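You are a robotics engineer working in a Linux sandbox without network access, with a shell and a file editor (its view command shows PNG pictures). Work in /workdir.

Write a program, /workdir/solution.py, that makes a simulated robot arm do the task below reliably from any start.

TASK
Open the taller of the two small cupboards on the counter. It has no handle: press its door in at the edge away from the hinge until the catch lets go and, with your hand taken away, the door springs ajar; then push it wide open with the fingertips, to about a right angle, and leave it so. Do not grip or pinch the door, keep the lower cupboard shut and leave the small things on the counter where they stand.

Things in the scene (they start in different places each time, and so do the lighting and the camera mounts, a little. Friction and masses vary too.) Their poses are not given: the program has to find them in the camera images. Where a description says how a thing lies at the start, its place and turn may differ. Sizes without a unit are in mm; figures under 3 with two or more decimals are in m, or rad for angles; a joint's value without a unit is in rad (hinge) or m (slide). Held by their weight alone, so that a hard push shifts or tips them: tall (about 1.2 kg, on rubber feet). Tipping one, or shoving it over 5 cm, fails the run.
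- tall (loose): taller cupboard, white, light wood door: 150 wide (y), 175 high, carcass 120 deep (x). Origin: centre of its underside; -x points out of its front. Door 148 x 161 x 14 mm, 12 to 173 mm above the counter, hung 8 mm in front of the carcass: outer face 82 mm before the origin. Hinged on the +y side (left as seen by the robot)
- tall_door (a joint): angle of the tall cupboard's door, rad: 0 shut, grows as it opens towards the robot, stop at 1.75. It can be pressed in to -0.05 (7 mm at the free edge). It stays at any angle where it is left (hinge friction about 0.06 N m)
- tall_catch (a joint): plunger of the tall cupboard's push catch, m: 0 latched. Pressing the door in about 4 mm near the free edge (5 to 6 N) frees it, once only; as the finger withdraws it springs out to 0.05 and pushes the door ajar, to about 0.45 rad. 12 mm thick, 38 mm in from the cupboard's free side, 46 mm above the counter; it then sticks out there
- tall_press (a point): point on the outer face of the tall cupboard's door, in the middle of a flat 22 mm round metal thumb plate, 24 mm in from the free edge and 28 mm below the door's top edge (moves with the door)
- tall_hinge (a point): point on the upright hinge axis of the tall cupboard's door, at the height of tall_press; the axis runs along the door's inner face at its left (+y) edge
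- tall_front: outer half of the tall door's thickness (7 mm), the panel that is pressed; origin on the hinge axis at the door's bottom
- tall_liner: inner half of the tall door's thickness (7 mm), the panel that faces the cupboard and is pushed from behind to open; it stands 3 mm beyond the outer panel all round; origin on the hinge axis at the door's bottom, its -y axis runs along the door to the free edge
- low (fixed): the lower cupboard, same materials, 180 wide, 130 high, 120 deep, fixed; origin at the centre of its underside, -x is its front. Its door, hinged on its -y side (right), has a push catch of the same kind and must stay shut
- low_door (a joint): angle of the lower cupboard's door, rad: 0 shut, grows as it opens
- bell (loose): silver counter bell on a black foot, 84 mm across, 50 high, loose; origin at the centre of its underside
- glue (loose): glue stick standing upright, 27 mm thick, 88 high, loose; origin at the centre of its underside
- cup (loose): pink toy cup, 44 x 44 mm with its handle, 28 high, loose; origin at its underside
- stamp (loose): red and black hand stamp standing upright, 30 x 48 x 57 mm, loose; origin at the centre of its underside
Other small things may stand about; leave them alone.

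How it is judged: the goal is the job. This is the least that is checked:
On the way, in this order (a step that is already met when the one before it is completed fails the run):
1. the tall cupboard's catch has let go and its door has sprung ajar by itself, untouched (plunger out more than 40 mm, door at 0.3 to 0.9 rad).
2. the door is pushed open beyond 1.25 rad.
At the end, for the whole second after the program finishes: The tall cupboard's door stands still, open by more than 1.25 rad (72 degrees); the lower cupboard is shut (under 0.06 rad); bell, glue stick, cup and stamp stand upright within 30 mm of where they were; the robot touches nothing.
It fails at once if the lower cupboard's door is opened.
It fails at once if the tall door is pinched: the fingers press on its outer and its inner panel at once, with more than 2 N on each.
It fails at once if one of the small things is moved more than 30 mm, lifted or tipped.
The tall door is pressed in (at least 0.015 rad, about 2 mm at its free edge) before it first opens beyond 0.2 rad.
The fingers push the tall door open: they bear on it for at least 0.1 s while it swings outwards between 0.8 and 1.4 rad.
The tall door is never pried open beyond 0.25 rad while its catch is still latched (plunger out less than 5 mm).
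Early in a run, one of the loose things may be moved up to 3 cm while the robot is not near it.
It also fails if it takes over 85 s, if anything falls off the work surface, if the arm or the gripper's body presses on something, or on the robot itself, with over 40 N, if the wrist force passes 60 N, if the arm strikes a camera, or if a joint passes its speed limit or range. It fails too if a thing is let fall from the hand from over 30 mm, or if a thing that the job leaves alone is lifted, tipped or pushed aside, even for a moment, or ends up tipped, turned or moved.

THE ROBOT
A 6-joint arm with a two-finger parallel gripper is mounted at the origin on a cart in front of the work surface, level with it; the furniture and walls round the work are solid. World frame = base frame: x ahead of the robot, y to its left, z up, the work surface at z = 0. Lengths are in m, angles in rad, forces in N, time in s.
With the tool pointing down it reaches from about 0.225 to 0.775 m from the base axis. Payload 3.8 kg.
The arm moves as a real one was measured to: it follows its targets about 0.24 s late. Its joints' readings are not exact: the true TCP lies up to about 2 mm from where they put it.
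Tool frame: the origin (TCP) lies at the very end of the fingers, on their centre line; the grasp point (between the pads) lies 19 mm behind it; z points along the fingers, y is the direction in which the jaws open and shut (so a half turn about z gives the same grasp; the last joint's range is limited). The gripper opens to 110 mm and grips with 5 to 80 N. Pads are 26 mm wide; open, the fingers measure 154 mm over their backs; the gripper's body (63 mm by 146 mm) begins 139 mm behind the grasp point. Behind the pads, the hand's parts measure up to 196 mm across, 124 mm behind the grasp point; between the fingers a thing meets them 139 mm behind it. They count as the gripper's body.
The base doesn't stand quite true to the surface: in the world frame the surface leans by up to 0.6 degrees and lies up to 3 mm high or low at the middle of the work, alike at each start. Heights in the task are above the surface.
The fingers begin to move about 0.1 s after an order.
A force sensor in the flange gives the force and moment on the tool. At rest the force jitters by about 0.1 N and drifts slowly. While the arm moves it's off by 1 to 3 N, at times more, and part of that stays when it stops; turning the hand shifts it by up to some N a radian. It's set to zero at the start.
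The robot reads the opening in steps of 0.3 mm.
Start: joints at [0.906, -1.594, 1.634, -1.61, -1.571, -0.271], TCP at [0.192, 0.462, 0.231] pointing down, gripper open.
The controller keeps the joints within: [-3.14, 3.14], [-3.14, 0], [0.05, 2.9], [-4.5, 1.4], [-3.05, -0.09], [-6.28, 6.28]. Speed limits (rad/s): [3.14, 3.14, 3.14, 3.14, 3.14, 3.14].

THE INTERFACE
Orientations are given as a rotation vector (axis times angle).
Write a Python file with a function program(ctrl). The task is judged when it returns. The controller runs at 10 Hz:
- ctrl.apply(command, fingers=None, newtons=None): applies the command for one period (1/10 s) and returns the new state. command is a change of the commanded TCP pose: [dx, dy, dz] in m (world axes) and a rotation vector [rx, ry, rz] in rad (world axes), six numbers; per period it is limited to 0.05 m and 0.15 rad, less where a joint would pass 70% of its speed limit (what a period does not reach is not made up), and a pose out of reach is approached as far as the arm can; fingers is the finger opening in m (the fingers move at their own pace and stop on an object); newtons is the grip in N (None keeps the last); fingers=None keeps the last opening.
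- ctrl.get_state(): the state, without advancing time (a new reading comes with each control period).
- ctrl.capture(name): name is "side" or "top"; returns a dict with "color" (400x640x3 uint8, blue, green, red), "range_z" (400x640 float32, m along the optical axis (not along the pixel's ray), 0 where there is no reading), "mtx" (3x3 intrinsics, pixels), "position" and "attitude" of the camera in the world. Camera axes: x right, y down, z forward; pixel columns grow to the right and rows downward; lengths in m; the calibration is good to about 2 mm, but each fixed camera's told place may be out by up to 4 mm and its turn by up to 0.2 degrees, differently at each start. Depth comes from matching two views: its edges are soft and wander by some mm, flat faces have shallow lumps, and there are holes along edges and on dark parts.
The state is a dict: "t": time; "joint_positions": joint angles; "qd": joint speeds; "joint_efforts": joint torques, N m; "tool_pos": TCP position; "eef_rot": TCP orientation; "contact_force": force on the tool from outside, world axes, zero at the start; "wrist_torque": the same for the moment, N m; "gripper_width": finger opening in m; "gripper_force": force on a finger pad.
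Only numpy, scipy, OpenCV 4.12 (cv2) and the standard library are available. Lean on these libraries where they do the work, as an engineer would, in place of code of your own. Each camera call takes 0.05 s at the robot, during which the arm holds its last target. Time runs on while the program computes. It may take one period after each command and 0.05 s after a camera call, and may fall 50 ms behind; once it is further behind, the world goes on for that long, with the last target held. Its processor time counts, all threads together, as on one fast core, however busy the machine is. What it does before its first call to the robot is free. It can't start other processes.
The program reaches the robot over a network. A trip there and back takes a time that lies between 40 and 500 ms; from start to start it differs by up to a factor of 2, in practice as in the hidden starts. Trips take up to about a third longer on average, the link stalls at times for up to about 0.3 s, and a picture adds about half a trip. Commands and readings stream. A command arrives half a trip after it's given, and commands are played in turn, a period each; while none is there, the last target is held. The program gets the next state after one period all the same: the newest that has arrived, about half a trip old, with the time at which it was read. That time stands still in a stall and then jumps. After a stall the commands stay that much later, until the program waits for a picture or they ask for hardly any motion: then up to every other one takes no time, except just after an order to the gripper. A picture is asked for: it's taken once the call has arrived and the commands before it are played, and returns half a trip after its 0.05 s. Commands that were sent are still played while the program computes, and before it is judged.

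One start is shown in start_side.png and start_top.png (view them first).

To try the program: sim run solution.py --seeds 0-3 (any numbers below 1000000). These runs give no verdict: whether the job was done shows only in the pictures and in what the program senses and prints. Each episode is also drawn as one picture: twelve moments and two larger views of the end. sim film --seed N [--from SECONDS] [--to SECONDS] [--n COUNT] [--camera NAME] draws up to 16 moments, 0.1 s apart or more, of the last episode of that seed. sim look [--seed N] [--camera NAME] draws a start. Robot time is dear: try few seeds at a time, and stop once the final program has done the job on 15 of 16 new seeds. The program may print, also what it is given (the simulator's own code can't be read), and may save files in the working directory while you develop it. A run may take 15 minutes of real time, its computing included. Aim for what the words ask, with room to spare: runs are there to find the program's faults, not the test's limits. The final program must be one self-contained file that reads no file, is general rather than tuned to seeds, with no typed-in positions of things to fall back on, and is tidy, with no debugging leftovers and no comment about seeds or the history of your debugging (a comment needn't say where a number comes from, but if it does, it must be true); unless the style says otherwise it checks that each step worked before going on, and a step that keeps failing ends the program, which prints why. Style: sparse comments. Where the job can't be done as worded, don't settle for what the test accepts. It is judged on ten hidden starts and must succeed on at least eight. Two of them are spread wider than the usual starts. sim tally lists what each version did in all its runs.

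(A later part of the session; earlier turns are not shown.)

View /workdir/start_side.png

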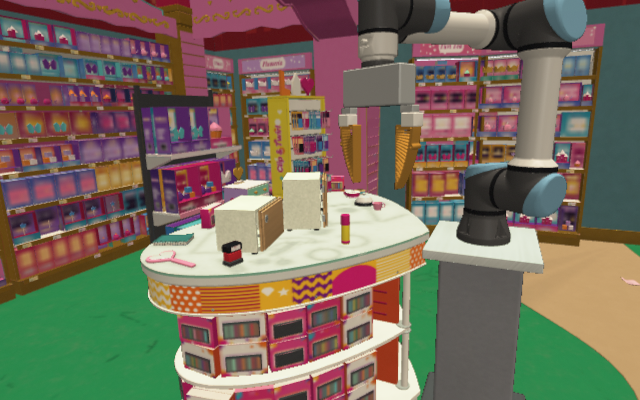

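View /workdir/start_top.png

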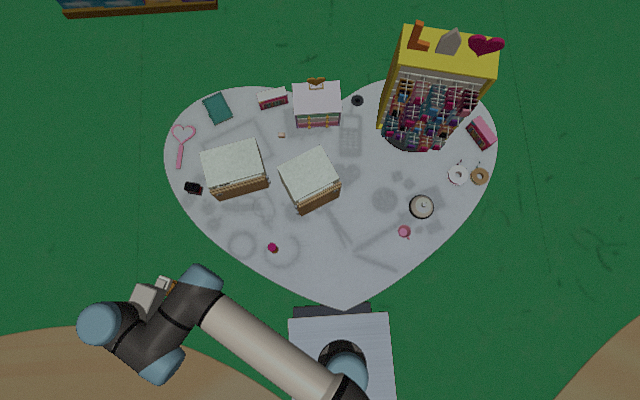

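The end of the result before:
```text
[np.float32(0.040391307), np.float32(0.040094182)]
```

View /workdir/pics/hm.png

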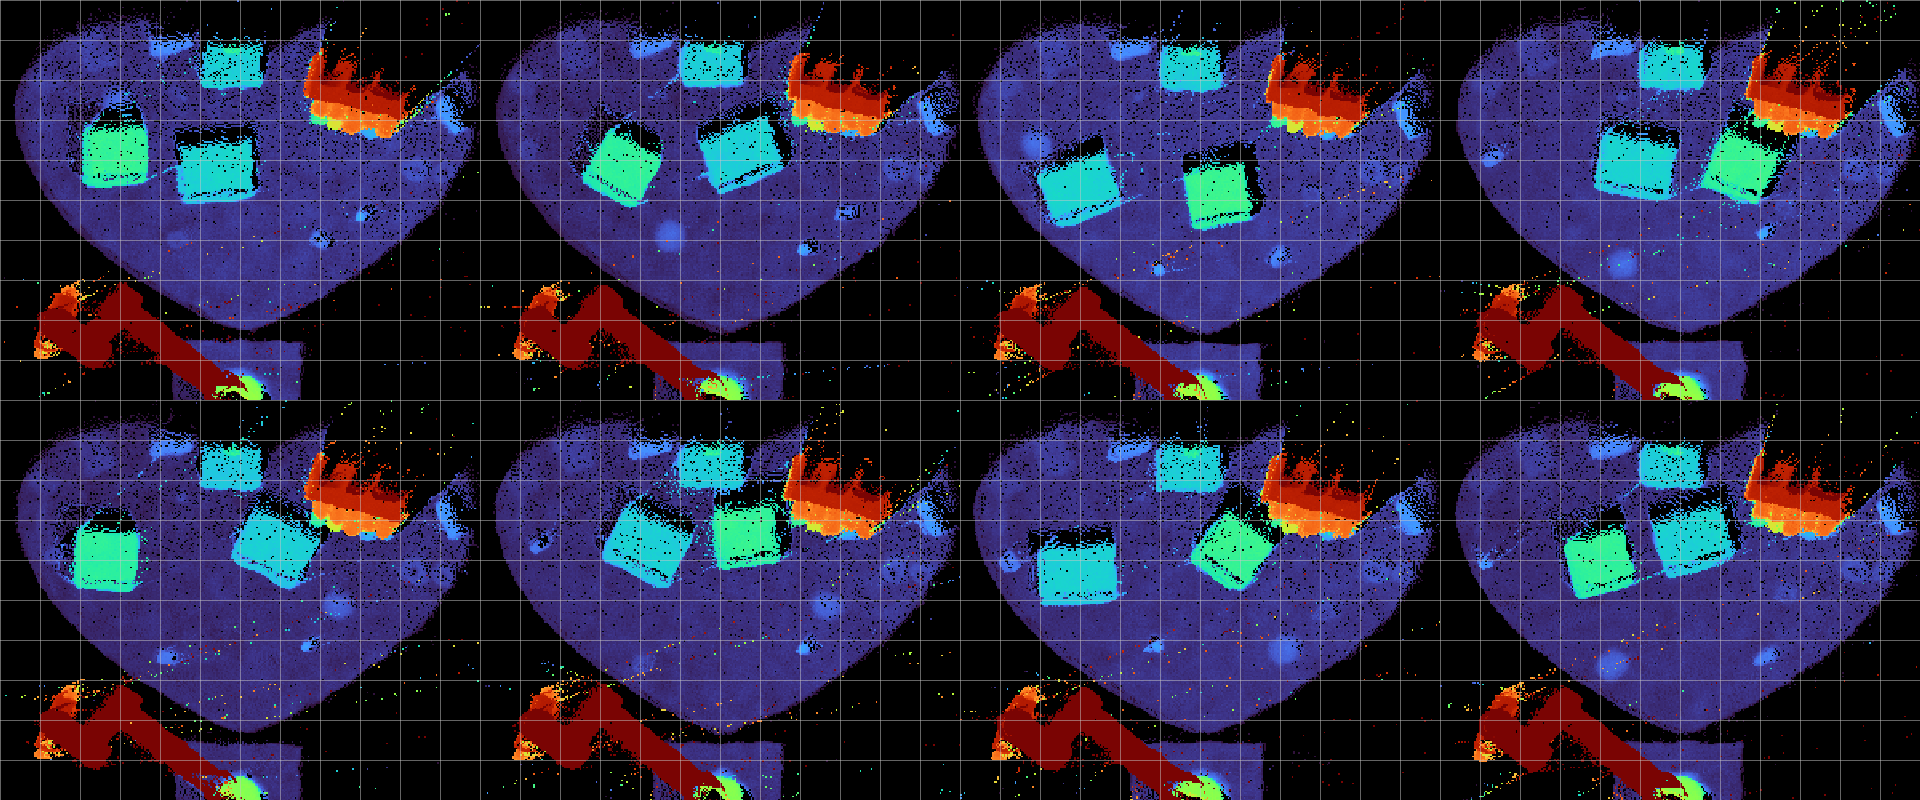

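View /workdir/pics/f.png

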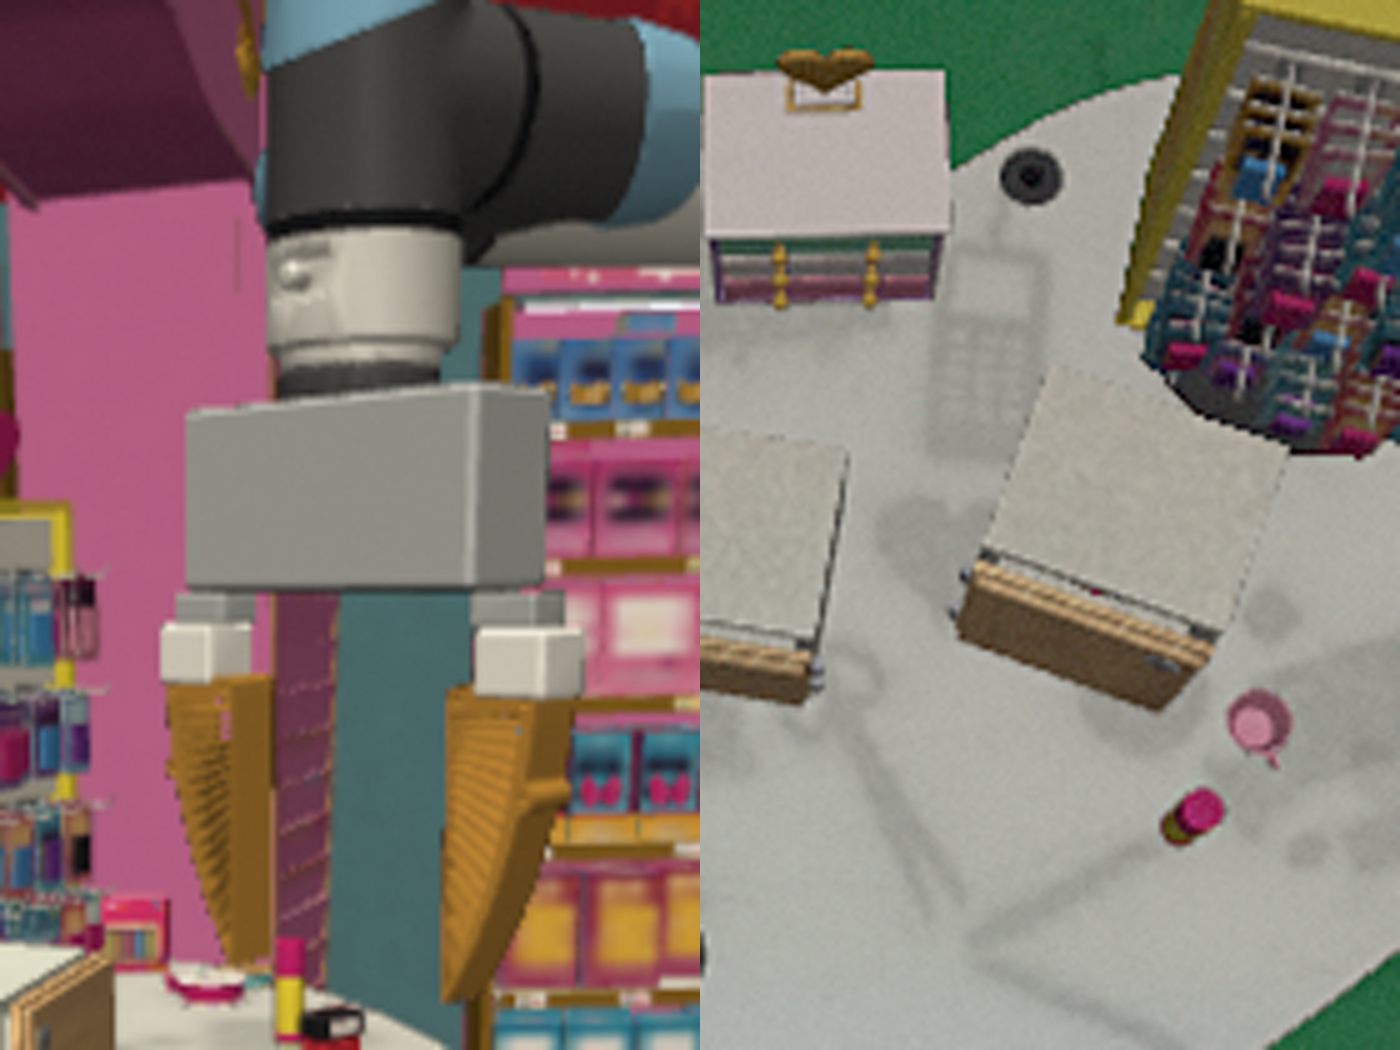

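```bash
cd /workdir; cat > per.py <<'E'
import itertools
import cv2
import numpy as np
from scipy.optimize import least_squares
from scipy.spatial import ConvexHull
from scipy.spatial.transform import Rotation

TOP = 0.175
CARCASS = np.array([0.120, 0.150])
HINGE = np.array([-0.068, 0.074, 0.0])
# Door frame: origin on the hinge axis, -x out of the outer face, -y towards the free edge.
DOOR_CORNERS = np.array([*itertools.product((-0.014, -0.007), (-0.148, 0.0), (0.012, 0.173)),
                         *itertools.product((-0.007, 0.0), (-0.151, 0.003), (0.009, 0.176))])


class Failure(Exception):
    pass


class Frame:
    """An upright frame standing on the counter."""

    def __init__(self, x, y, yaw):
        self.origin = np.array([x, y, 0.0])
        self.yaw = yaw
        self.rot = Rotation.from_euler("z", yaw)

    def world(self, local):
        return self.origin + self.rot.apply(local)

    def local(self, world):
        return self.rot.inv().apply(world - self.origin)

    def turned(self, angle):
        return Frame(*self.origin[:2], self.yaw + angle)


class View:
    """One picture from the top camera."""

    def __init__(self, shot):
        self.mtx, self.eye = shot["mtx"], np.asarray(shot["position"])
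        self.rot = Rotation.from_rotvec(shot["attitude"]).as_matrix()
        depth = shot["range_z"]
        v, u = np.indices(depth.shape)
        rays = np.dstack([u, v, np.ones_like(u)]) @ (self.rot @ np.linalg.inv(self.mtx)).T
        self.points = self.eye + rays * depth[..., None]
        hue, sat, val = cv2.split(cv2.cvtColor(shot["color"], cv2.COLOR_BGR2HSV))
        self.wood = (hue >= 6) & (hue <= 26) & (sat > 65) & (val > 20)
        self.white = (sat < 55) & (val > 70)

    def project(self, points):
        p = (points - self.eye) @ self.rot @ self.mtx.T
        return p[:, :2] / p[:, 2:]

    def door_outline(self, door):
        return ConvexHull(self.project(door.world(DOOR_CORNERS)))

    def wood_score(self, door):
        """Share of the door's outline that is filled with wood colour."""
        hull = self.door_outline(door)
        mask = np.zeros(self.wood.shape, np.uint8)
        cv2.fillConvexPoly(mask, np.int32(hull.points[hull.vertices] * 16), 1, shift=4)
        return self.wood[mask > 0].mean() if mask.any() else 0.0

    def fit_door(self, guess):
        """Fit the door's outline to the edge of the wood-coloured patch."""
        mask = cv2.morphologyEx(self.wood.astype(np.uint8), cv2.MORPH_CLOSE, np.ones((3, 3), np.uint8))
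        contours, _ = cv2.findContours(mask, cv2.RETR_EXTERNAL, cv2.CHAIN_APPROX_NONE)
        edge = np.vstack(contours)[:, 0]

        def misfit(pose, pixels):
            sides = self.door_outline(Frame(*pose)).equations
            return (pixels @ sides[:, :2].T + sides[:, 2]).max(axis=1) + 0.5

        pose = [*guess.origin[:2], guess.yaw]
        for gate in (5.0, 2.5):
            near = edge[np.abs(misfit(pose, edge)) < gate]
            if len(near) < 50:
                return None
            pose = least_squares(misfit, pose, args=(near,), loss="cauchy", f_scale=0.7,
                                 x_scale=[0.003, 0.003, 0.03]).x
        self.dbg=(len(near),np.abs(misfit(pose,near)).mean(),misfit(pose,near).mean())
        return Frame(*pose)

    def find_carcass(self):
        """Centre of the white top at the tall cupboard's height."""
        level = (np.abs(self.points[..., 2] - TOP) < 0.018) & self.white
        level = cv2.morphologyEx(level.astype(np.uint8), cv2.MORPH_OPEN, np.ones((3, 3), np.uint8))
        count, labels, stats, _ = cv2.connectedComponentsWithStats(level, connectivity=4)
        found = []
        for k in np.flatnonzero(stats[1:, cv2.CC_STAT_AREA] > 600) + 1:
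            centre, size, turn = cv2.minAreaRect(np.float32(self.points[labels == k][:, :2]))
            found.append((np.abs(np.sort(size) - CARCASS).max(), centre, np.radians(turn),size))
        self.found=found
        if not found or min(found)[0] > 0.03:
            return None
        _, centre, turn,_ = min(found)
        return [Frame(*centre, (turn + k * np.pi / 2 + np.pi) % (2 * np.pi) - np.pi) for k in range(4)]
E
cat > t1.py <<'E'
from per import *
import glob,pickle,time
ims=[]
for f in sorted(glob.glob('data/g*')):
    d=pickle.load(open(f,'rb'))
    for c in d['top']:
        t=time.process_time()
        v=View(c); cs=v.find_carcass()
        ds=[Frame(*b.world(HINGE)[:2],b.yaw) for b in cs]
        sc=[v.wood_score(x) for x in ds]
        g=ds[np.argmax(sc)];D=v.fit_door(g)
        print(f,np.round(sc,2),np.round(min(v.found)[3],3),len(v.found),D.origin[:2].round(4),round(D.yaw,3),'coarse',D.local(g.origin)[:2].round(4),round(g.yaw-D.yaw,3),np.round(v.dbg,2),round(v.wood_score(D),2),round(time.process_time()-t,2))
    h=v.door_outline(D);p=h.points[h.vertices];u0,v0=(p.mean(0)-[40,40]).astype(int)
    im=cv2.resize(c['color'][v0:v0+70,u0:u0+80],None,fx=6,fy=6,interpolation=cv2.INTER_NEAREST)
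    cv2.polylines(im,[np.int32((p-[u0,v0]+.5)*6)],True,(255,0,0),1)
    q=v.project(D.world(np.array([[-.014,-.124,.145]])))[0]
    cv2.circle(im,tuple(np.int32((q-[u0,v0]+.5)*6).tolist()),2,(0,255,0),-1)
    ims.append(im)
cv2.imwrite('pics/fit.png',np.vstack([np.hstack(ims[i:i+4]) for i in (0,4)]))
E
python3 t1.py
```

View /workdir/pics/fit.png

```text
data/g0_880.pkl [0.78 0.04 0.   0.18] [0.12  0.147] 1 [0.5552 0.3813] -0.008 coarse [-0.0001 -0.0001] 0.044 [122.     0.74  -0.71] 0.8 0.04
data/g0_880.pkl [0.79 0.04 0.   0.18] [0.121 0.148] 1 [0.5551 0.3816] -0.004 coarse [-0.0006 -0.0008] 0.041 [123.     0.74  -0.65] 0.79 0.04
data/g0_880.pkl [0.77 0.05 0.   0.18] [0.123 0.147] 1 [0.5553 0.3815] -0.008 coarse [0.002 0.   ] 0.045 [121.     0.72  -0.69] 0.8 0.02
data/g1_878.pkl [0.06 0.   0.1  0.78] [0.152 0.121] 1 [0.568  0.3382] -0.525 coarse [ 0.0017 -0.0021] 0.003 [109.     0.48  -0.43] 0.78 0.02
data/g1_878.pkl [0.07 0.   0.09 0.77] [0.155 0.119] 1 [0.5678 0.3379] -0.525 coarse [0.0021 0.0013] -0.007 [109.     0.49  -0.44] 0.78 0.02
data/g1_878.pkl [0.05 0.   0.12 0.77] [0.154 0.119] 1 [0.5679 0.338 ] -0.525 coarse [-0.0012 -0.004 ] 0.023 [108.     0.48  -0.43] 0.78 0.02
data/g2_879.pkl [0.78 0.1  0.   0.08] [0.121 0.153] 1 [0.442  0.0151] 0.196 coarse [0.0018 0.0016] -0.016 [113.     0.58  -0.54] 0.78 0.02
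data/g2_879.pkl [0.78 0.1  0.   0.08] [0.122 0.148] 1 [0.4424 0.0149] 0.192 coarse [0.0018 0.0015] -0.013 [114.     0.57  -0.54] 0.78 0.02
data/g2_879.pkl [0.78 0.1  0.   0.08] [0.122 0.154] 1 [0.4414 0.0225] 0.186 coarse [ 0.0001 -0.0058] -0.021 [117.     0.54  -0.48] 0.77 0.03
data/g3_881.pkl [0.14 0.   0.08 0.79] [0.149 0.119] 1 [ 0.5581 -0.0637] -0.367 coarse [ 0.0041 -0.0008] -0.052 [119.     0.74  -0.57] 0.82 0.02
data/g3_881.pkl [0.14 0.   0.08 0.79] [0.151 0.12 ] 1 [ 0.5583 -0.0635] -0.368 coarse [ 0.0027 -0.0017] -0.03 [115.     0.77  -0.54] 0.8 0.02
data/g3_881.pkl [0.14 0.   0.06 0.79] [0.149 0.123] 1 [ 0.5583 -0.0638] -0.367 coarse [ 0.006  -0.0001] -0.051 [116.     0.77  -0.55] 0.82 0.02
data/g4_921.pkl [0.09 0.   0.13 0.77] [0.152 0.12 ] 1 [0.5486 0.4134] -0.094 coarse [-0.0012  0.0032] 0.02 [125.     0.67  -0.63] 0.8 0.02
data/g4_921.pkl [0.1  0.   0.13 0.79] [0.149 0.12 ] 1 [0.5485 0.4137] -0.093 coarse [0.0003 0.0028] -0.005 [122.     0.67  -0.66] 0.79 0.02
data/g4_921.pkl [0.06 0.   0.14 0.75] [0.151 0.12 ] 1 [0.5483 0.4131] -0.09 coarse [-0.0009  0.0012] 0.051 [125.     0.73  -0.63] 0.78 0.03
data/g5_924.pkl [0.74 0.13 0.03 0.16] [0.123 0.149] 1 [0.594  0.0048] 0.138 coarse [ 0.0026 -0.0045] -0.029 [135.     0.86  -0.5 ] 0.74 0.03
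data/g5_924.pkl [0.72 0.14 0.03 0.14] [0.126 0.148] 1 [0.5932 0.0039] 0.154 coarse [ 0.0046 -0.002 ] -0.065 [130.     0.91  -0.58] 0.74 0.03
data/g5_924.pkl [0.73 0.13 0.03 0.16] [0.124 0.147] 1 [0.5939 0.0046] 0.138 coarse [ 0.0039 -0.0044] -0.048 [131.     0.86  -0.5 ] 0.74 0.02
data/g6_930.pkl [0.09 0.   0.14 0.76] [0.146 0.125] 1 [0.62   0.0056] -0.656 coarse [0.0007 0.0007] 0.055 [114.     0.88  -0.71] 0.79 0.02
data/g6_930.pkl [0.05 0.   0.17 0.76] [0.146 0.126] 1 [0.6197 0.0055] -0.65 coarse [ 0.0001 -0.0015] 0.046 [114.     0.91  -0.75] 0.78 0.02
data/g6_930.pkl [0.11 0.   0.13 0.77] [0.144 0.127] 1 [0.6194 0.0056] -0.644 coarse [0.0009 0.0029] 0.031 [114.     0.88  -0.72] 0.79 0.02
data/g7_927.pkl [0.35 0.03 0.   0.09] [0.123 0.144] 1 [0.5194 0.2516] 0.239 coarse [0.0041 0.0035] 0.013 [106.     0.86  -0.78] 0.35 0.03
data/g7_927.pkl [0.34 0.05 0.   0.08] [0.122 0.146] 1 [0.5171 0.2629] 0.237 coarse [ 0.0049 -0.0052] -0.007 [107.     0.83  -0.77] 0.34 0.02
data/g7_927.pkl [0.34 0.04 0.   0.08] [0.119 0.146] 1 [0.5188 0.251 ] 0.288 coarse [0.0075 0.0043] -0.061 [116.     0.96  -0.87] 0.34 0.02
```

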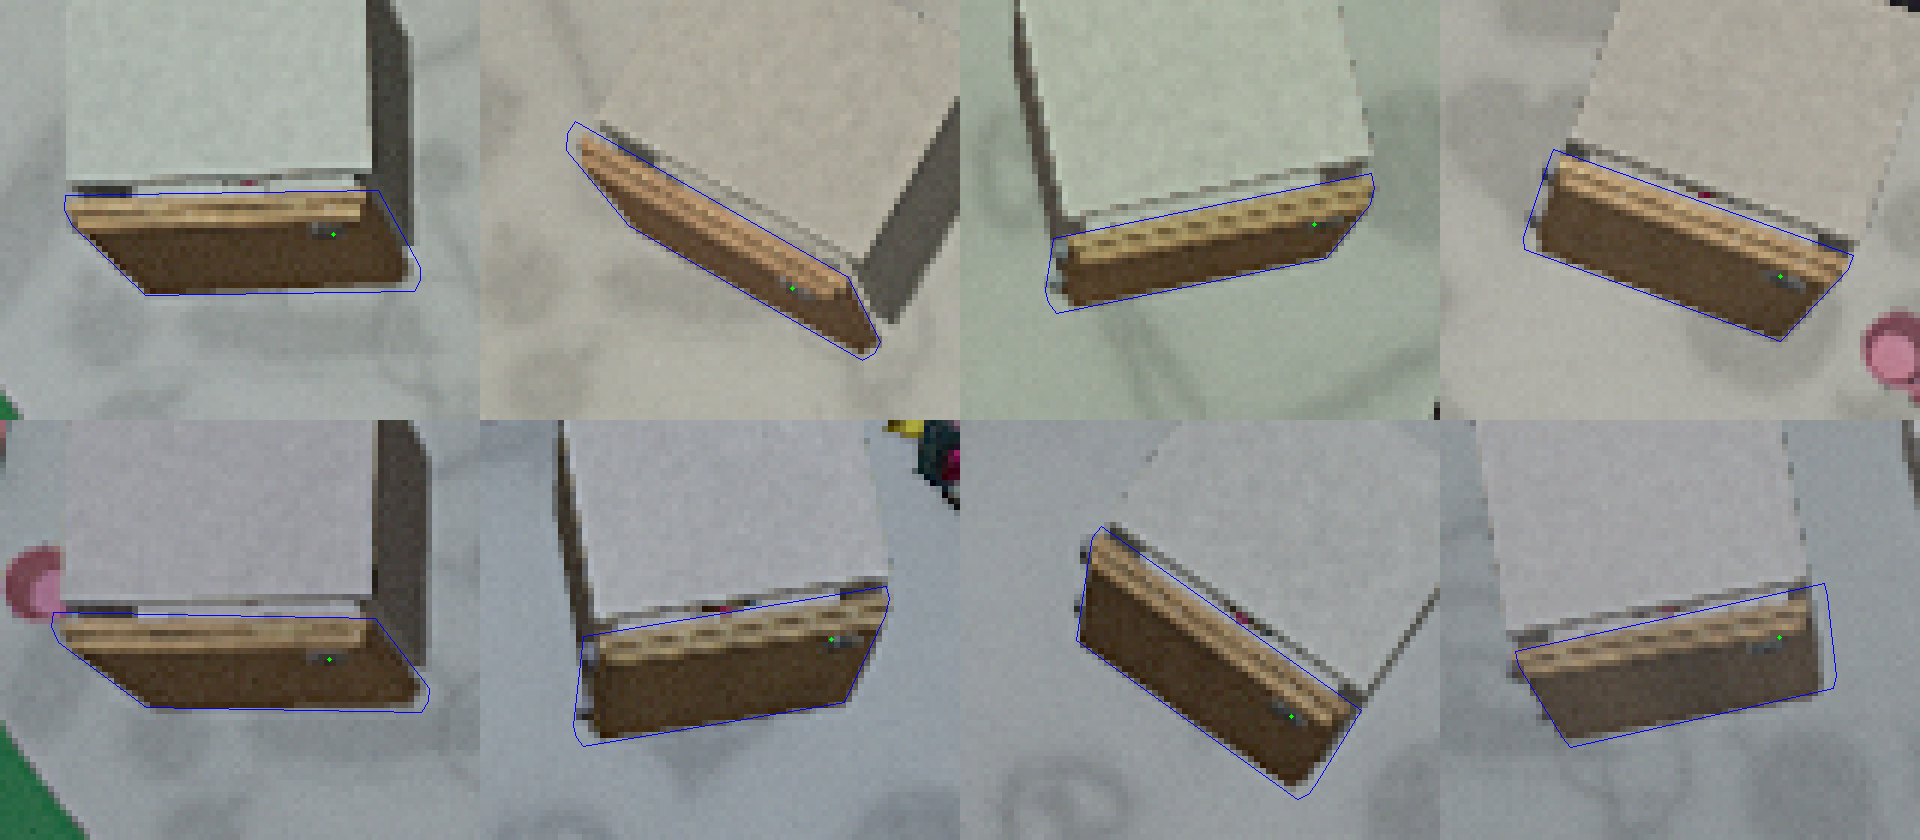

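```bash
cd /workdir; cat > t2.py <<'E'
from per import *
import glob,pickle,time
ims=[]
for f in sorted(glob.glob('data/g*')):
    d=pickle.load(open(f,'rb'));c=d['top'][0]
    v=View(c); cs=v.find_carcass()
    u0,v0=(v.project(cs[0].world(np.array([[-.03,0,.175]])))[0]-[50,45]).astype(int)
    u,w=v.project(cs[0].world(np.array([[0,0,.175]])))[0].astype(int)
    wh=c['color'][w-8:w+8,u-8:u+8].reshape(-1,3).mean(0)
    I=cv2.GaussianBlur(c['color']/wh,(0,0),.6);b,g,r=I.transpose(2,0,1)
    s=(r-b)/(r+b+.05)
    D=[Frame(*b.world(HINGE)[:2],b.yaw) for b in cs];D=max(D,key=v.wood_score)
    q=v.project(D.world(np.array([[-.014,-.07,.08],[-.004,-.07,.173]]))).astype(int)
    print(wh.round(),[I[y,x].round(2) for x,y in q])
    h=cv2.applyColorMap(np.clip(s/.4*255,0,255).astype('u1'),cv2.COLORMAP_TURBO)
    ims.append(cv2.resize(h[v0:v0+90,u0:u0+100],None,fx=4.5,fy=4.5,interpolation=cv2.INTER_NEAREST))
cv2.imwrite('pics/fit.png',np.vstack([np.hstack(ims[i:i+4]) for i in (0,4)]))
E
python3 t2.py
```

View /workdir/pics/fit.png

```text
[173. 181. 173.] [array([0.22, 0.33, 0.42]), array([0.85, 0.92, 0.99])]
[155. 168. 173.] [array([0.33, 0.43, 0.54]), array([0.76, 0.87, 0.98])]
[163. 179. 171.] [array([0.24, 0.33, 0.44]), array([0.66, 0.81, 0.93])]
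[156. 167. 171.] [array([0.3 , 0.39, 0.47]), array([0.79, 0.94, 1.06])]
[162. 156. 155.] [array([0.25, 0.37, 0.47]), array([0.72, 0.86, 0.96])]
[166. 162. 159.] [array([0.21, 0.33, 0.42]), array([0.72, 0.79, 0.85])]
[160. 160. 157.] [array([0.22, 0.32, 0.42]), array([0.87, 0.87, 0.89])]
[165. 163. 162.] [array([0.38, 0.43, 0.47]), array([0.91, 0.92, 0.94])]
```

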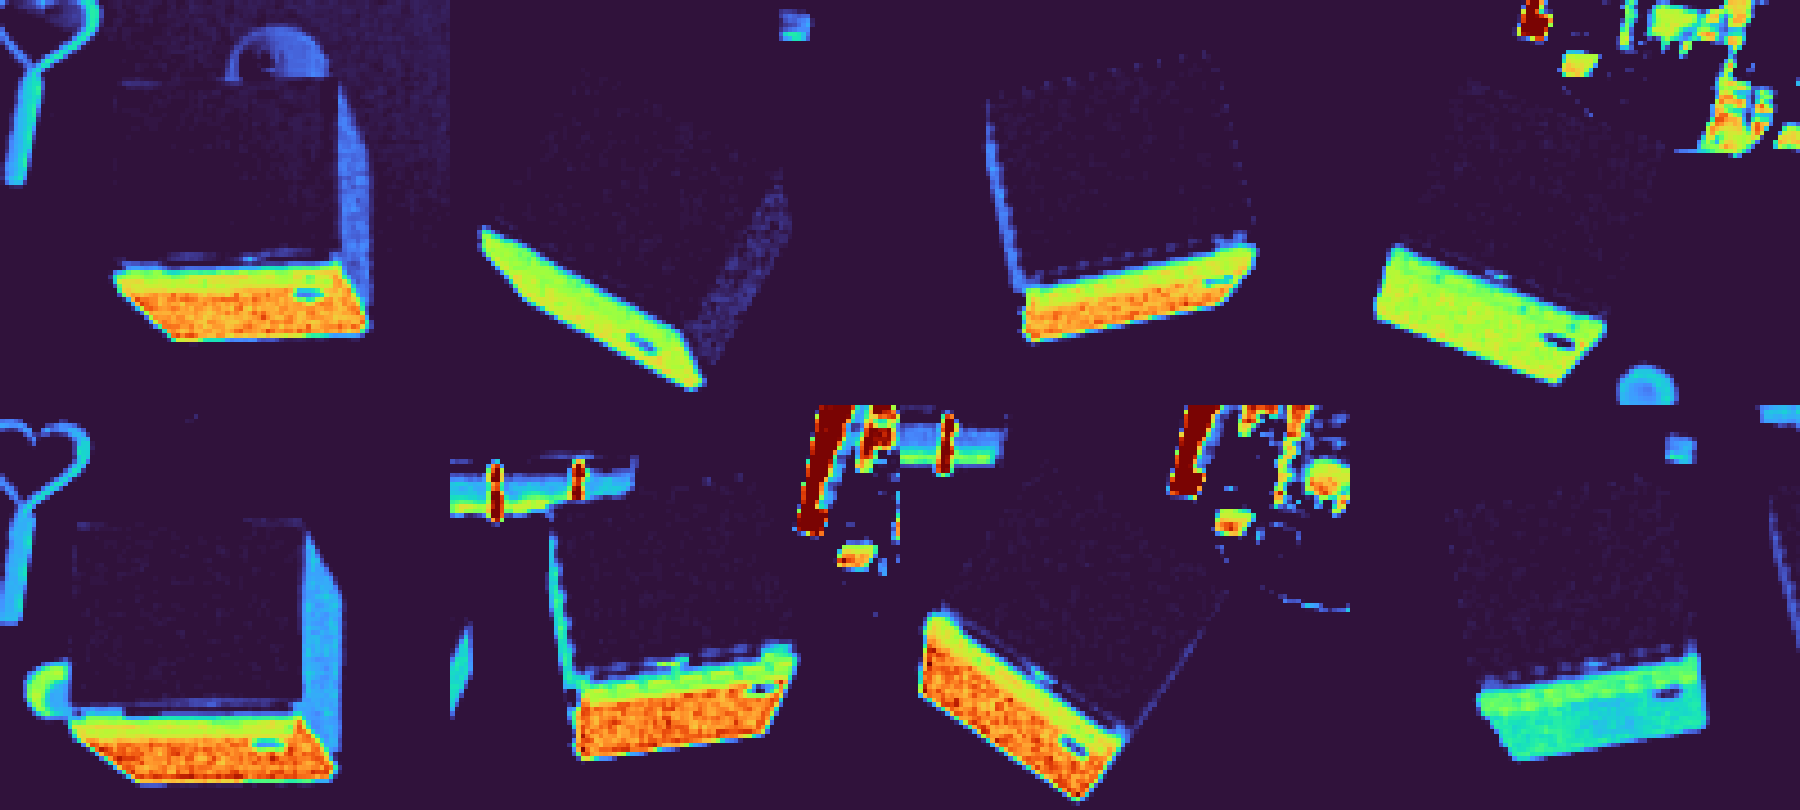

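```bash
cd /workdir; cat > solution.py <<'E'
"""Open the taller cupboard: press its push catch, let the door spring ajar, push it wide open."""
import itertools

import cv2
import numpy as np
from scipy.ndimage import map_coordinates
from scipy.optimize import minimize
from scipy.spatial import ConvexHull
from scipy.spatial.transform import Rotation, Slerp

PERIOD = 0.1

TOP = 0.175
CARCASS = np.array([0.120, 0.150])
HINGE = np.array([-0.068, 0.074, 0.0])
# Door frame: origin on the hinge axis, -x out of the outer face, -y towards the free edge.
DOOR_CORNERS = np.array([*itertools.product((-0.014, -0.007), (-0.145, -0.003), (0.015, 0.170)),
                         *itertools.product((-0.007, 0.0), (-0.148, 0.0), (0.012, 0.173))])
THUMB_PLATE = np.array([-0.014, -0.124, 0.145])
MIN_CONTRAST = 0.015

TIP_HALF_WIDTH = 0.010
TRAVEL_HEIGHT = 0.235
PRESS_TILT = 0.40
PRESS_DEPTH = 0.006
TOUCH_FORCE = 2.0
PRESS_FORCE_LIMIT = 9.0
BUMP_FORCE = 12.0
PUSH_RADIUS = 0.120
PUSH_HEIGHT = 0.148
PUSH_TILT = 0.12
AJAR = 0.28
WIDE_OPEN = np.pi / 2
OPEN_ENOUGH = 1.42
TRIES = 3


class Failure(Exception):
    pass


class Frame:
    """An upright frame standing on the counter."""

    def __init__(self, x, y, yaw):
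        self.origin = np.array([x, y, 0.0])
        self.yaw = yaw
        self.rot = Rotation.from_euler("z", yaw)

    def world(self, local):
        return self.origin + self.rot.apply(local)

    def opened(self, angle):
        return Frame(*self.origin[:2], self.yaw - angle)


class View:
    """The tall cupboard in one picture from the top camera."""

    def __init__(self, shot):
        self.mtx, self.eye = shot["mtx"], np.asarray(shot["position"])
        self.rot = Rotation.from_rotvec(shot["attitude"]).as_matrix()
        top = self.find_top(shot)
        # The white top sets the white balance; wood is then red > green > blue.
        blue, green, red = cv2.split(np.float32(shot["color"] / np.median(shot["color"][top], axis=0)))
        wood = np.clip(np.minimum(red - green, green - blue), -0.02, 0.10)
        self.coarse, self.fine = (cv2.GaussianBlur(wood, (0, 0), blur) for blur in (1.8, 0.7))

    def find_top(self, shot):
        """Find the carcass by the height and size of its top; returns the top's pixels."""
        depth = shot["range_z"]
        v, u = np.indices(depth.shape)
        rays = np.dstack([u, v, np.ones_like(u)]) @ (self.rot @ np.linalg.inv(self.mtx)).T
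        points = self.eye + rays * depth[..., None]
        _, saturation, value = cv2.split(cv2.cvtColor(shot["color"], cv2.COLOR_BGR2HSV))
        level = (np.abs(points[..., 2] - TOP) < 0.018) & (saturation < 65) & (value > 60)
        level = cv2.morphologyEx(np.uint8(level), cv2.MORPH_OPEN, np.ones((3, 3), np.uint8))
        _, labels, stats, _ = cv2.connectedComponentsWithStats(level, connectivity=4)
        found = []
        for label in np.flatnonzero(stats[1:, cv2.CC_STAT_AREA] > 600) + 1:
            centre, size, turn = cv2.minAreaRect(np.float32(points[labels == label][:, :2]))
            found.append((np.abs(np.sort(size) - CARCASS).max(), centre, np.radians(turn), label))
        if not found or min(found)[0] > 0.035:
            raise Failure("the tall cupboard is not to be seen")
        _, self.centre, self.turn, label = min(found)
        return labels == label

    def project(self, points):
        pixels = (points - self.eye) @ self.rot @ self.mtx.T
        return pixels[:, :2] / pixels[:, 2:]

    def contrast(self, door, wood, reach):
        """How much more wood-coloured it is just inside the door's outline than just outside."""
        hull = ConvexHull(self.project(door.world(DOOR_CORNERS)))
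        ends = hull.points[hull.simplices]
        sides = ends[:, 1] - ends[:, 0]
        samples = ends[:, 0] + np.linspace(0.02, 0.98, 25)[:, None, None] * sides
        inside, outside = (map_coordinates(wood, (samples + shift * hull.equations[:, :2]).T[::-1], order=1)
                           for shift in (-reach, reach))
        return np.average((inside - outside).mean(axis=1), weights=np.linalg.norm(sides, axis=1))

    def fit_door(self, guesses):
        """Refine the best of the guessed door frames."""
        guess = max(guesses, key=lambda door: self.contrast(door, self.coarse, 2.5))
        scale = np.array([0.003, 0.003, 0.03])
        pose = np.array([*guess.origin[:2], guess.yaw]) / scale
        for wood, reach in ((self.coarse, 2.0), (self.fine, 1.0)):
            fit = minimize(lambda p: -self.contrast(Frame(*p * scale), wood, reach), pose, method="Nelder-Mead",
                           options={"initial_simplex": pose + np.vstack([np.zeros(3), np.eye(3)]), "xatol": 0.05})
            pose = fit.x
        self.dbg = -fit.fun  #DBG
        if -fit.fun < MIN_CONTRAST:
            raise Failure("the tall cupboard's door is not to be seen")
        return Frame(*pose * scale)

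    def shut_door(self):
        carcasses = [Frame(*self.centre, self.turn + k * np.pi / 2) for k in range(4)]
        return self.fit_door([Frame(*c.world(HINGE)[:2], c.yaw) for c in carcasses])

    def swung_door(self, shut):
        """The door's frame and its opening angle, given where it was when shut."""
        door = self.fit_door([shut.opened(angle) for angle in np.arange(0.0, 1.8, 0.04)])
        print('  door', door.origin - shut.origin, shut.yaw - door.yaw, self.dbg, self.centre, self.turn)  #DBG
        return door, shut.yaw - door.yaw


class Arm:
    """Keeps track of the commanded pose and moves it smoothly."""

    def __init__(self, ctrl):
        self.ctrl = ctrl
        self.state = ctrl.get_state()
        self.pos = np.array(self.state["tool_pos"])
        self.rot = Rotation.from_rotvec(self.state["eef_rot"])
        self.home = self.pos, self.rot

    def step(self, pos, rot):
        command = np.r_[pos - self.pos, (rot * self.rot.inv()).as_rotvec()]
        self.state = self.ctrl.apply(command, fingers=0.0, newtons=10.0)
        self.pos, self.rot = pos, rot
        LOG.append((self.pos, self.state))  #DBG

    def force(self):
        return np.array(self.state["contact_force"])

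    def rest(self):
        """Hold the target until the arm has reached it and stands still."""
        for count in range(25):
            self.step(self.pos, self.rot)
            off = np.linalg.norm(self.state["tool_pos"] - self.pos)
            if count >= 2 and off < 0.001 and np.abs(self.state["qd"]).max() < 0.01:
                return
        print('  rest timeout', off)  #DBG
        if off > 0.005:
            raise Failure(f"the arm stays {off * 1000:.0f} mm short of its target")

    def follow(self, path, seconds, limit=BUMP_FORCE):
        """Follow path(s), s from 0 to 1; on a bump, go back along it and give up."""
        count = max(2, int(np.ceil(seconds / PERIOD)))
        poses = [path(s) for s in (1 - np.cos(np.linspace(0, np.pi, count + 1))) / 2]
        unloaded = self.force()
        for k in range(1, count + 1):
            self.step(*poses[k])
            if np.linalg.norm(self.force() - unloaded) > limit:
                for pose in poses[k::-1][:12]:
                    self.step(*pose)
                raise Failure("the hand met something in its way")

    def move(self, pos, rot, speed=0.22):
        start, turn = self.pos, Slerp([0, 1], Rotation.concatenate([self.rot, rot]))
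        distance, angle = np.linalg.norm(pos - start), (rot * self.rot.inv()).magnitude()
        seconds = 0.3 + max(distance / speed, angle / 0.7)
        self.follow(lambda s: (start + s * (pos - start), turn(s)), seconds)

    def rise(self):
        self.move(np.r_[self.pos[:2], TRAVEL_HEIGHT], self.rot, speed=0.15)

    def look(self):
        self.rest()
        shot = self.ctrl.capture("top")
        SHOTS.append(shot)  #DBG
        return View(shot)


def hand_rotation(door, tilt):
    """Fingers down, side by side along the door, their tips leading towards its +x by tilt."""
    return door.rot * Rotation.from_euler("y", -tilt) * Rotation.from_euler("y", np.pi)


def press_pose(door, gap, rise=0.0, tilt=PRESS_TILT):
    """The fingertips' leading edge stands gap in front of the thumb plate."""
    edge = TIP_HALF_WIDTH * np.array([np.cos(PRESS_TILT), 0.0, np.sin(PRESS_TILT)])
    return door.world(THUMB_PLATE - edge + [-gap, 0.0, rise]), hand_rotation(door, tilt)


def push_pose(door, height=PUSH_HEIGHT):
    """The fingertips lie against the door's inner face."""
    return door.world([TIP_HALF_WIDTH, -PUSH_RADIUS, height]), hand_rotation(door, -PUSH_TILT)


def press(arm, door, depth):
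    """Feel for the door, press it in by depth, and take the hand away."""
    inward = door.rot.apply([1.0, 0.0, 0.0])
    arm.move(*press_pose(door, 0.016), speed=0.08)
    arm.rest()
    unloaded = arm.force()
    start = arm.pos

    def load():
        return (unloaded - arm.force()) @ inward

    def advance(position):
        return (position - start) @ inward

    while load() < TOUCH_FORCE and advance(arm.pos) < 0.034:
        arm.step(arm.pos + 0.0004 * inward, arm.rot)
        print('   a %.2f %.1f %.1f %.2f' % (arm.state['t'], advance(arm.pos)*1e3, advance(arm.state['tool_pos'])*1e3, load()), (arm.force()-unloaded).round(1))  #DBG
    touched = advance(arm.state["tool_pos"])
    while load() < PRESS_FORCE_LIMIT and advance(arm.pos) < touched + depth:
        arm.step(arm.pos + 0.0003 * inward, arm.rot)
        print('   b %.2f %.1f %.1f %.2f' % (arm.state['t'], advance(arm.pos)*1e3, advance(arm.state['tool_pos'])*1e3, load()), (arm.force()-unloaded).round(1))  #DBG
    for _ in range(8):  #DBG
        arm.step(arm.pos, arm.rot)  #DBG
        print('   c %.2f %.1f %.1f %.2f' % (arm.state['t'], advance(arm.pos)*1e3, advance(arm.state['tool_pos'])*1e3, load()), (arm.force()-unloaded).round(1))  #DBG
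    arm.move(*press_pose(door, 0.085, rise=0.015, tilt=PRESS_TILT / 2), speed=0.25)
    arm.rise()


def release_catch(arm):
    """Returns the door's frame when shut."""
    shut = arm.look().shut_door()
    shut.yaw = (shut.yaw + np.pi) % (2 * np.pi) - np.pi
    print('shut', shut.origin, shut.yaw)  #DBG
    for attempt in range(TRIES):
        arm.move(*press_pose(shut, 0.05, rise=TRAVEL_HEIGHT - THUMB_PLATE[2]))
        shut = arm.look().shut_door()
        print('shut', shut.origin, shut.yaw)  #DBG
        arm.move(*press_pose(shut, 0.025, rise=0.02), speed=0.15)
        press(arm, shut, PRESS_DEPTH + 0.002 * attempt)
        arm.move(*arm.home)
        door, angle = arm.look().swung_door(shut)
        if angle > AJAR:
            return shut, door, angle
    raise Failure("the catch does not let go")


def push_open(arm, shut, door, angle):
    for _ in range(TRIES):
        behind = door.opened(-0.14)
        arm.move(*push_pose(behind, TRAVEL_HEIGHT))
        arm.move(*push_pose(behind), speed=0.08)
        sweep = WIDE_OPEN - angle + 0.14
        arm.follow(lambda s: push_pose(behind.opened(s * sweep)), 0.5 + sweep / 0.35)
        arm.move(*push_pose(behind.opened(sweep - 0.12)), speed=0.05)
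        arm.rise()
        arm.move(*arm.home)
        door, angle = arm.look().swung_door(shut)
        if angle > OPEN_ENOUGH:
            return angle
    raise Failure(f"the door opens no further than {angle:.2f} rad")


LOG, SHOTS = [], []  #DBG
def program(ctrl):
    arm = Arm(ctrl)
    try:
        angle = push_open(arm, *release_catch(arm))
        print(f"The door stands open at {np.degrees(angle):.0f} degrees.")
    except Failure as failure:
        print(f"Stopped: {failure}.")
    import pickle, os; pickle.dump((LOG, SHOTS), open('data/r%d_%d.pkl' % (len(os.listdir('data')), os.getpid()), 'wb'))  #DBG
E
cat > t1.py <<'E'
from solution import *
import glob,pickle,time
ims=[]
for f in sorted(glob.glob('data/g*')):
    d=pickle.load(open(f,'rb'))
    for c in d['top']:
        t=time.process_time()
        v=View(c); D=v.shut_door()
        print(f,D.origin[:2].round(4),round(D.yaw,3),round(v.dbg,3),round(time.process_time()-t,2), round(v.swung_door(D)[1],3) if 0 else '')
    h=ConvexHull(v.project(D.world(DOOR_CORNERS)));p=h.points[h.vertices];u0,v0=(p.mean(0)-[40,40]).astype(int)
    im=cv2.resize(c['color'][v0:v0+70,u0:u0+80],None,fx=6,fy=6,interpolation=cv2.INTER_NEAREST)
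    cv2.polylines(im,[np.int32((p-[u0,v0]+.5)*6)],True,(255,0,0),1)
    q=v.project(D.world(THUMB_PLATE[None]))[0]
    cv2.circle(im,tuple(np.int32((q-[u0,v0]+.5)*6).tolist()),2,(0,255,0),-1)
    ims.append(im)
cv2.imwrite('pics/fit.png',np.vstack([np.hstack(ims[i:i+4]) for i in (0,4)]))
print(Rotation.from_rotvec(d['s']['eef_rot']).as_matrix().round(2), hand_rotation(Frame(0,0,0),.4).as_matrix().round(2))
E
python3 t1.py
```

View /workdir/pics/fit.png

```text
data/g0_880.pkl [0.5545 0.3843] 0.014 0.077 0.05 
data/g0_880.pkl [0.5544 0.3843] 0.015 0.077 0.03 
data/g0_880.pkl [0.5545 0.3845] 0.014 0.077 0.03 
data/g1_878.pkl [0.5651 0.3356] 5.772 0.079 0.03 
data/g1_878.pkl [0.565  0.3355] 5.771 0.079 0.03 
data/g1_878.pkl [0.5651 0.3355] 5.772 0.079 0.03 
data/g2_879.pkl [0.4423 0.0179] 0.187 0.08 0.03 
data/g2_879.pkl [0.4422 0.0179] 0.189 0.08 0.03 
data/g2_879.pkl [0.4423 0.0178] 0.188 0.08 0.03 
data/g3_881.pkl [ 0.5578 -0.0663] 5.907 0.079 0.03 
data/g3_881.pkl [ 0.5577 -0.0664] 5.907 0.078 0.03 
data/g3_881.pkl [ 0.5578 -0.0664] 5.908 0.079 0.03 
data/g4_921.pkl [0.5478 0.4145] 6.213 0.077 0.03 
data/g4_921.pkl [0.5477 0.4144] 6.215 0.076 0.03 
data/g4_921.pkl [0.5478 0.4146] 6.213 0.077 0.03 
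data/g5_924.pkl [5.949e-01 1.000e-04] 0.124 0.07 0.03 
data/g5_924.pkl [5.949e-01 1.000e-04] 0.123 0.07 0.03 
data/g5_924.pkl [0.5951 0.    ] 0.122 0.069 0.03 
data/g6_930.pkl [0.6193 0.0083] 5.657 0.076 0.04 
data/g6_930.pkl [0.6193 0.0083] 5.657 0.076 0.03 
data/g6_930.pkl [0.6193 0.0083] 5.658 0.076 0.03 
data/g7_927.pkl [0.5202 0.2575] 0.235 0.063 0.04 
data/g7_927.pkl [0.5202 0.2573] 0.235 0.063 0.03 
data/g7_927.pkl [0.5201 0.2574] 0.236 0.064 0.03 
[[-0.38 -0.92  0.  ]
 [-0.92  0.38 -0.  ]
 [-0.   -0.   -1.  ]] [[-0.92  0.    0.39]
 [ 0.    1.    0.  ]
 [-0.39  0.   -0.92]]
```

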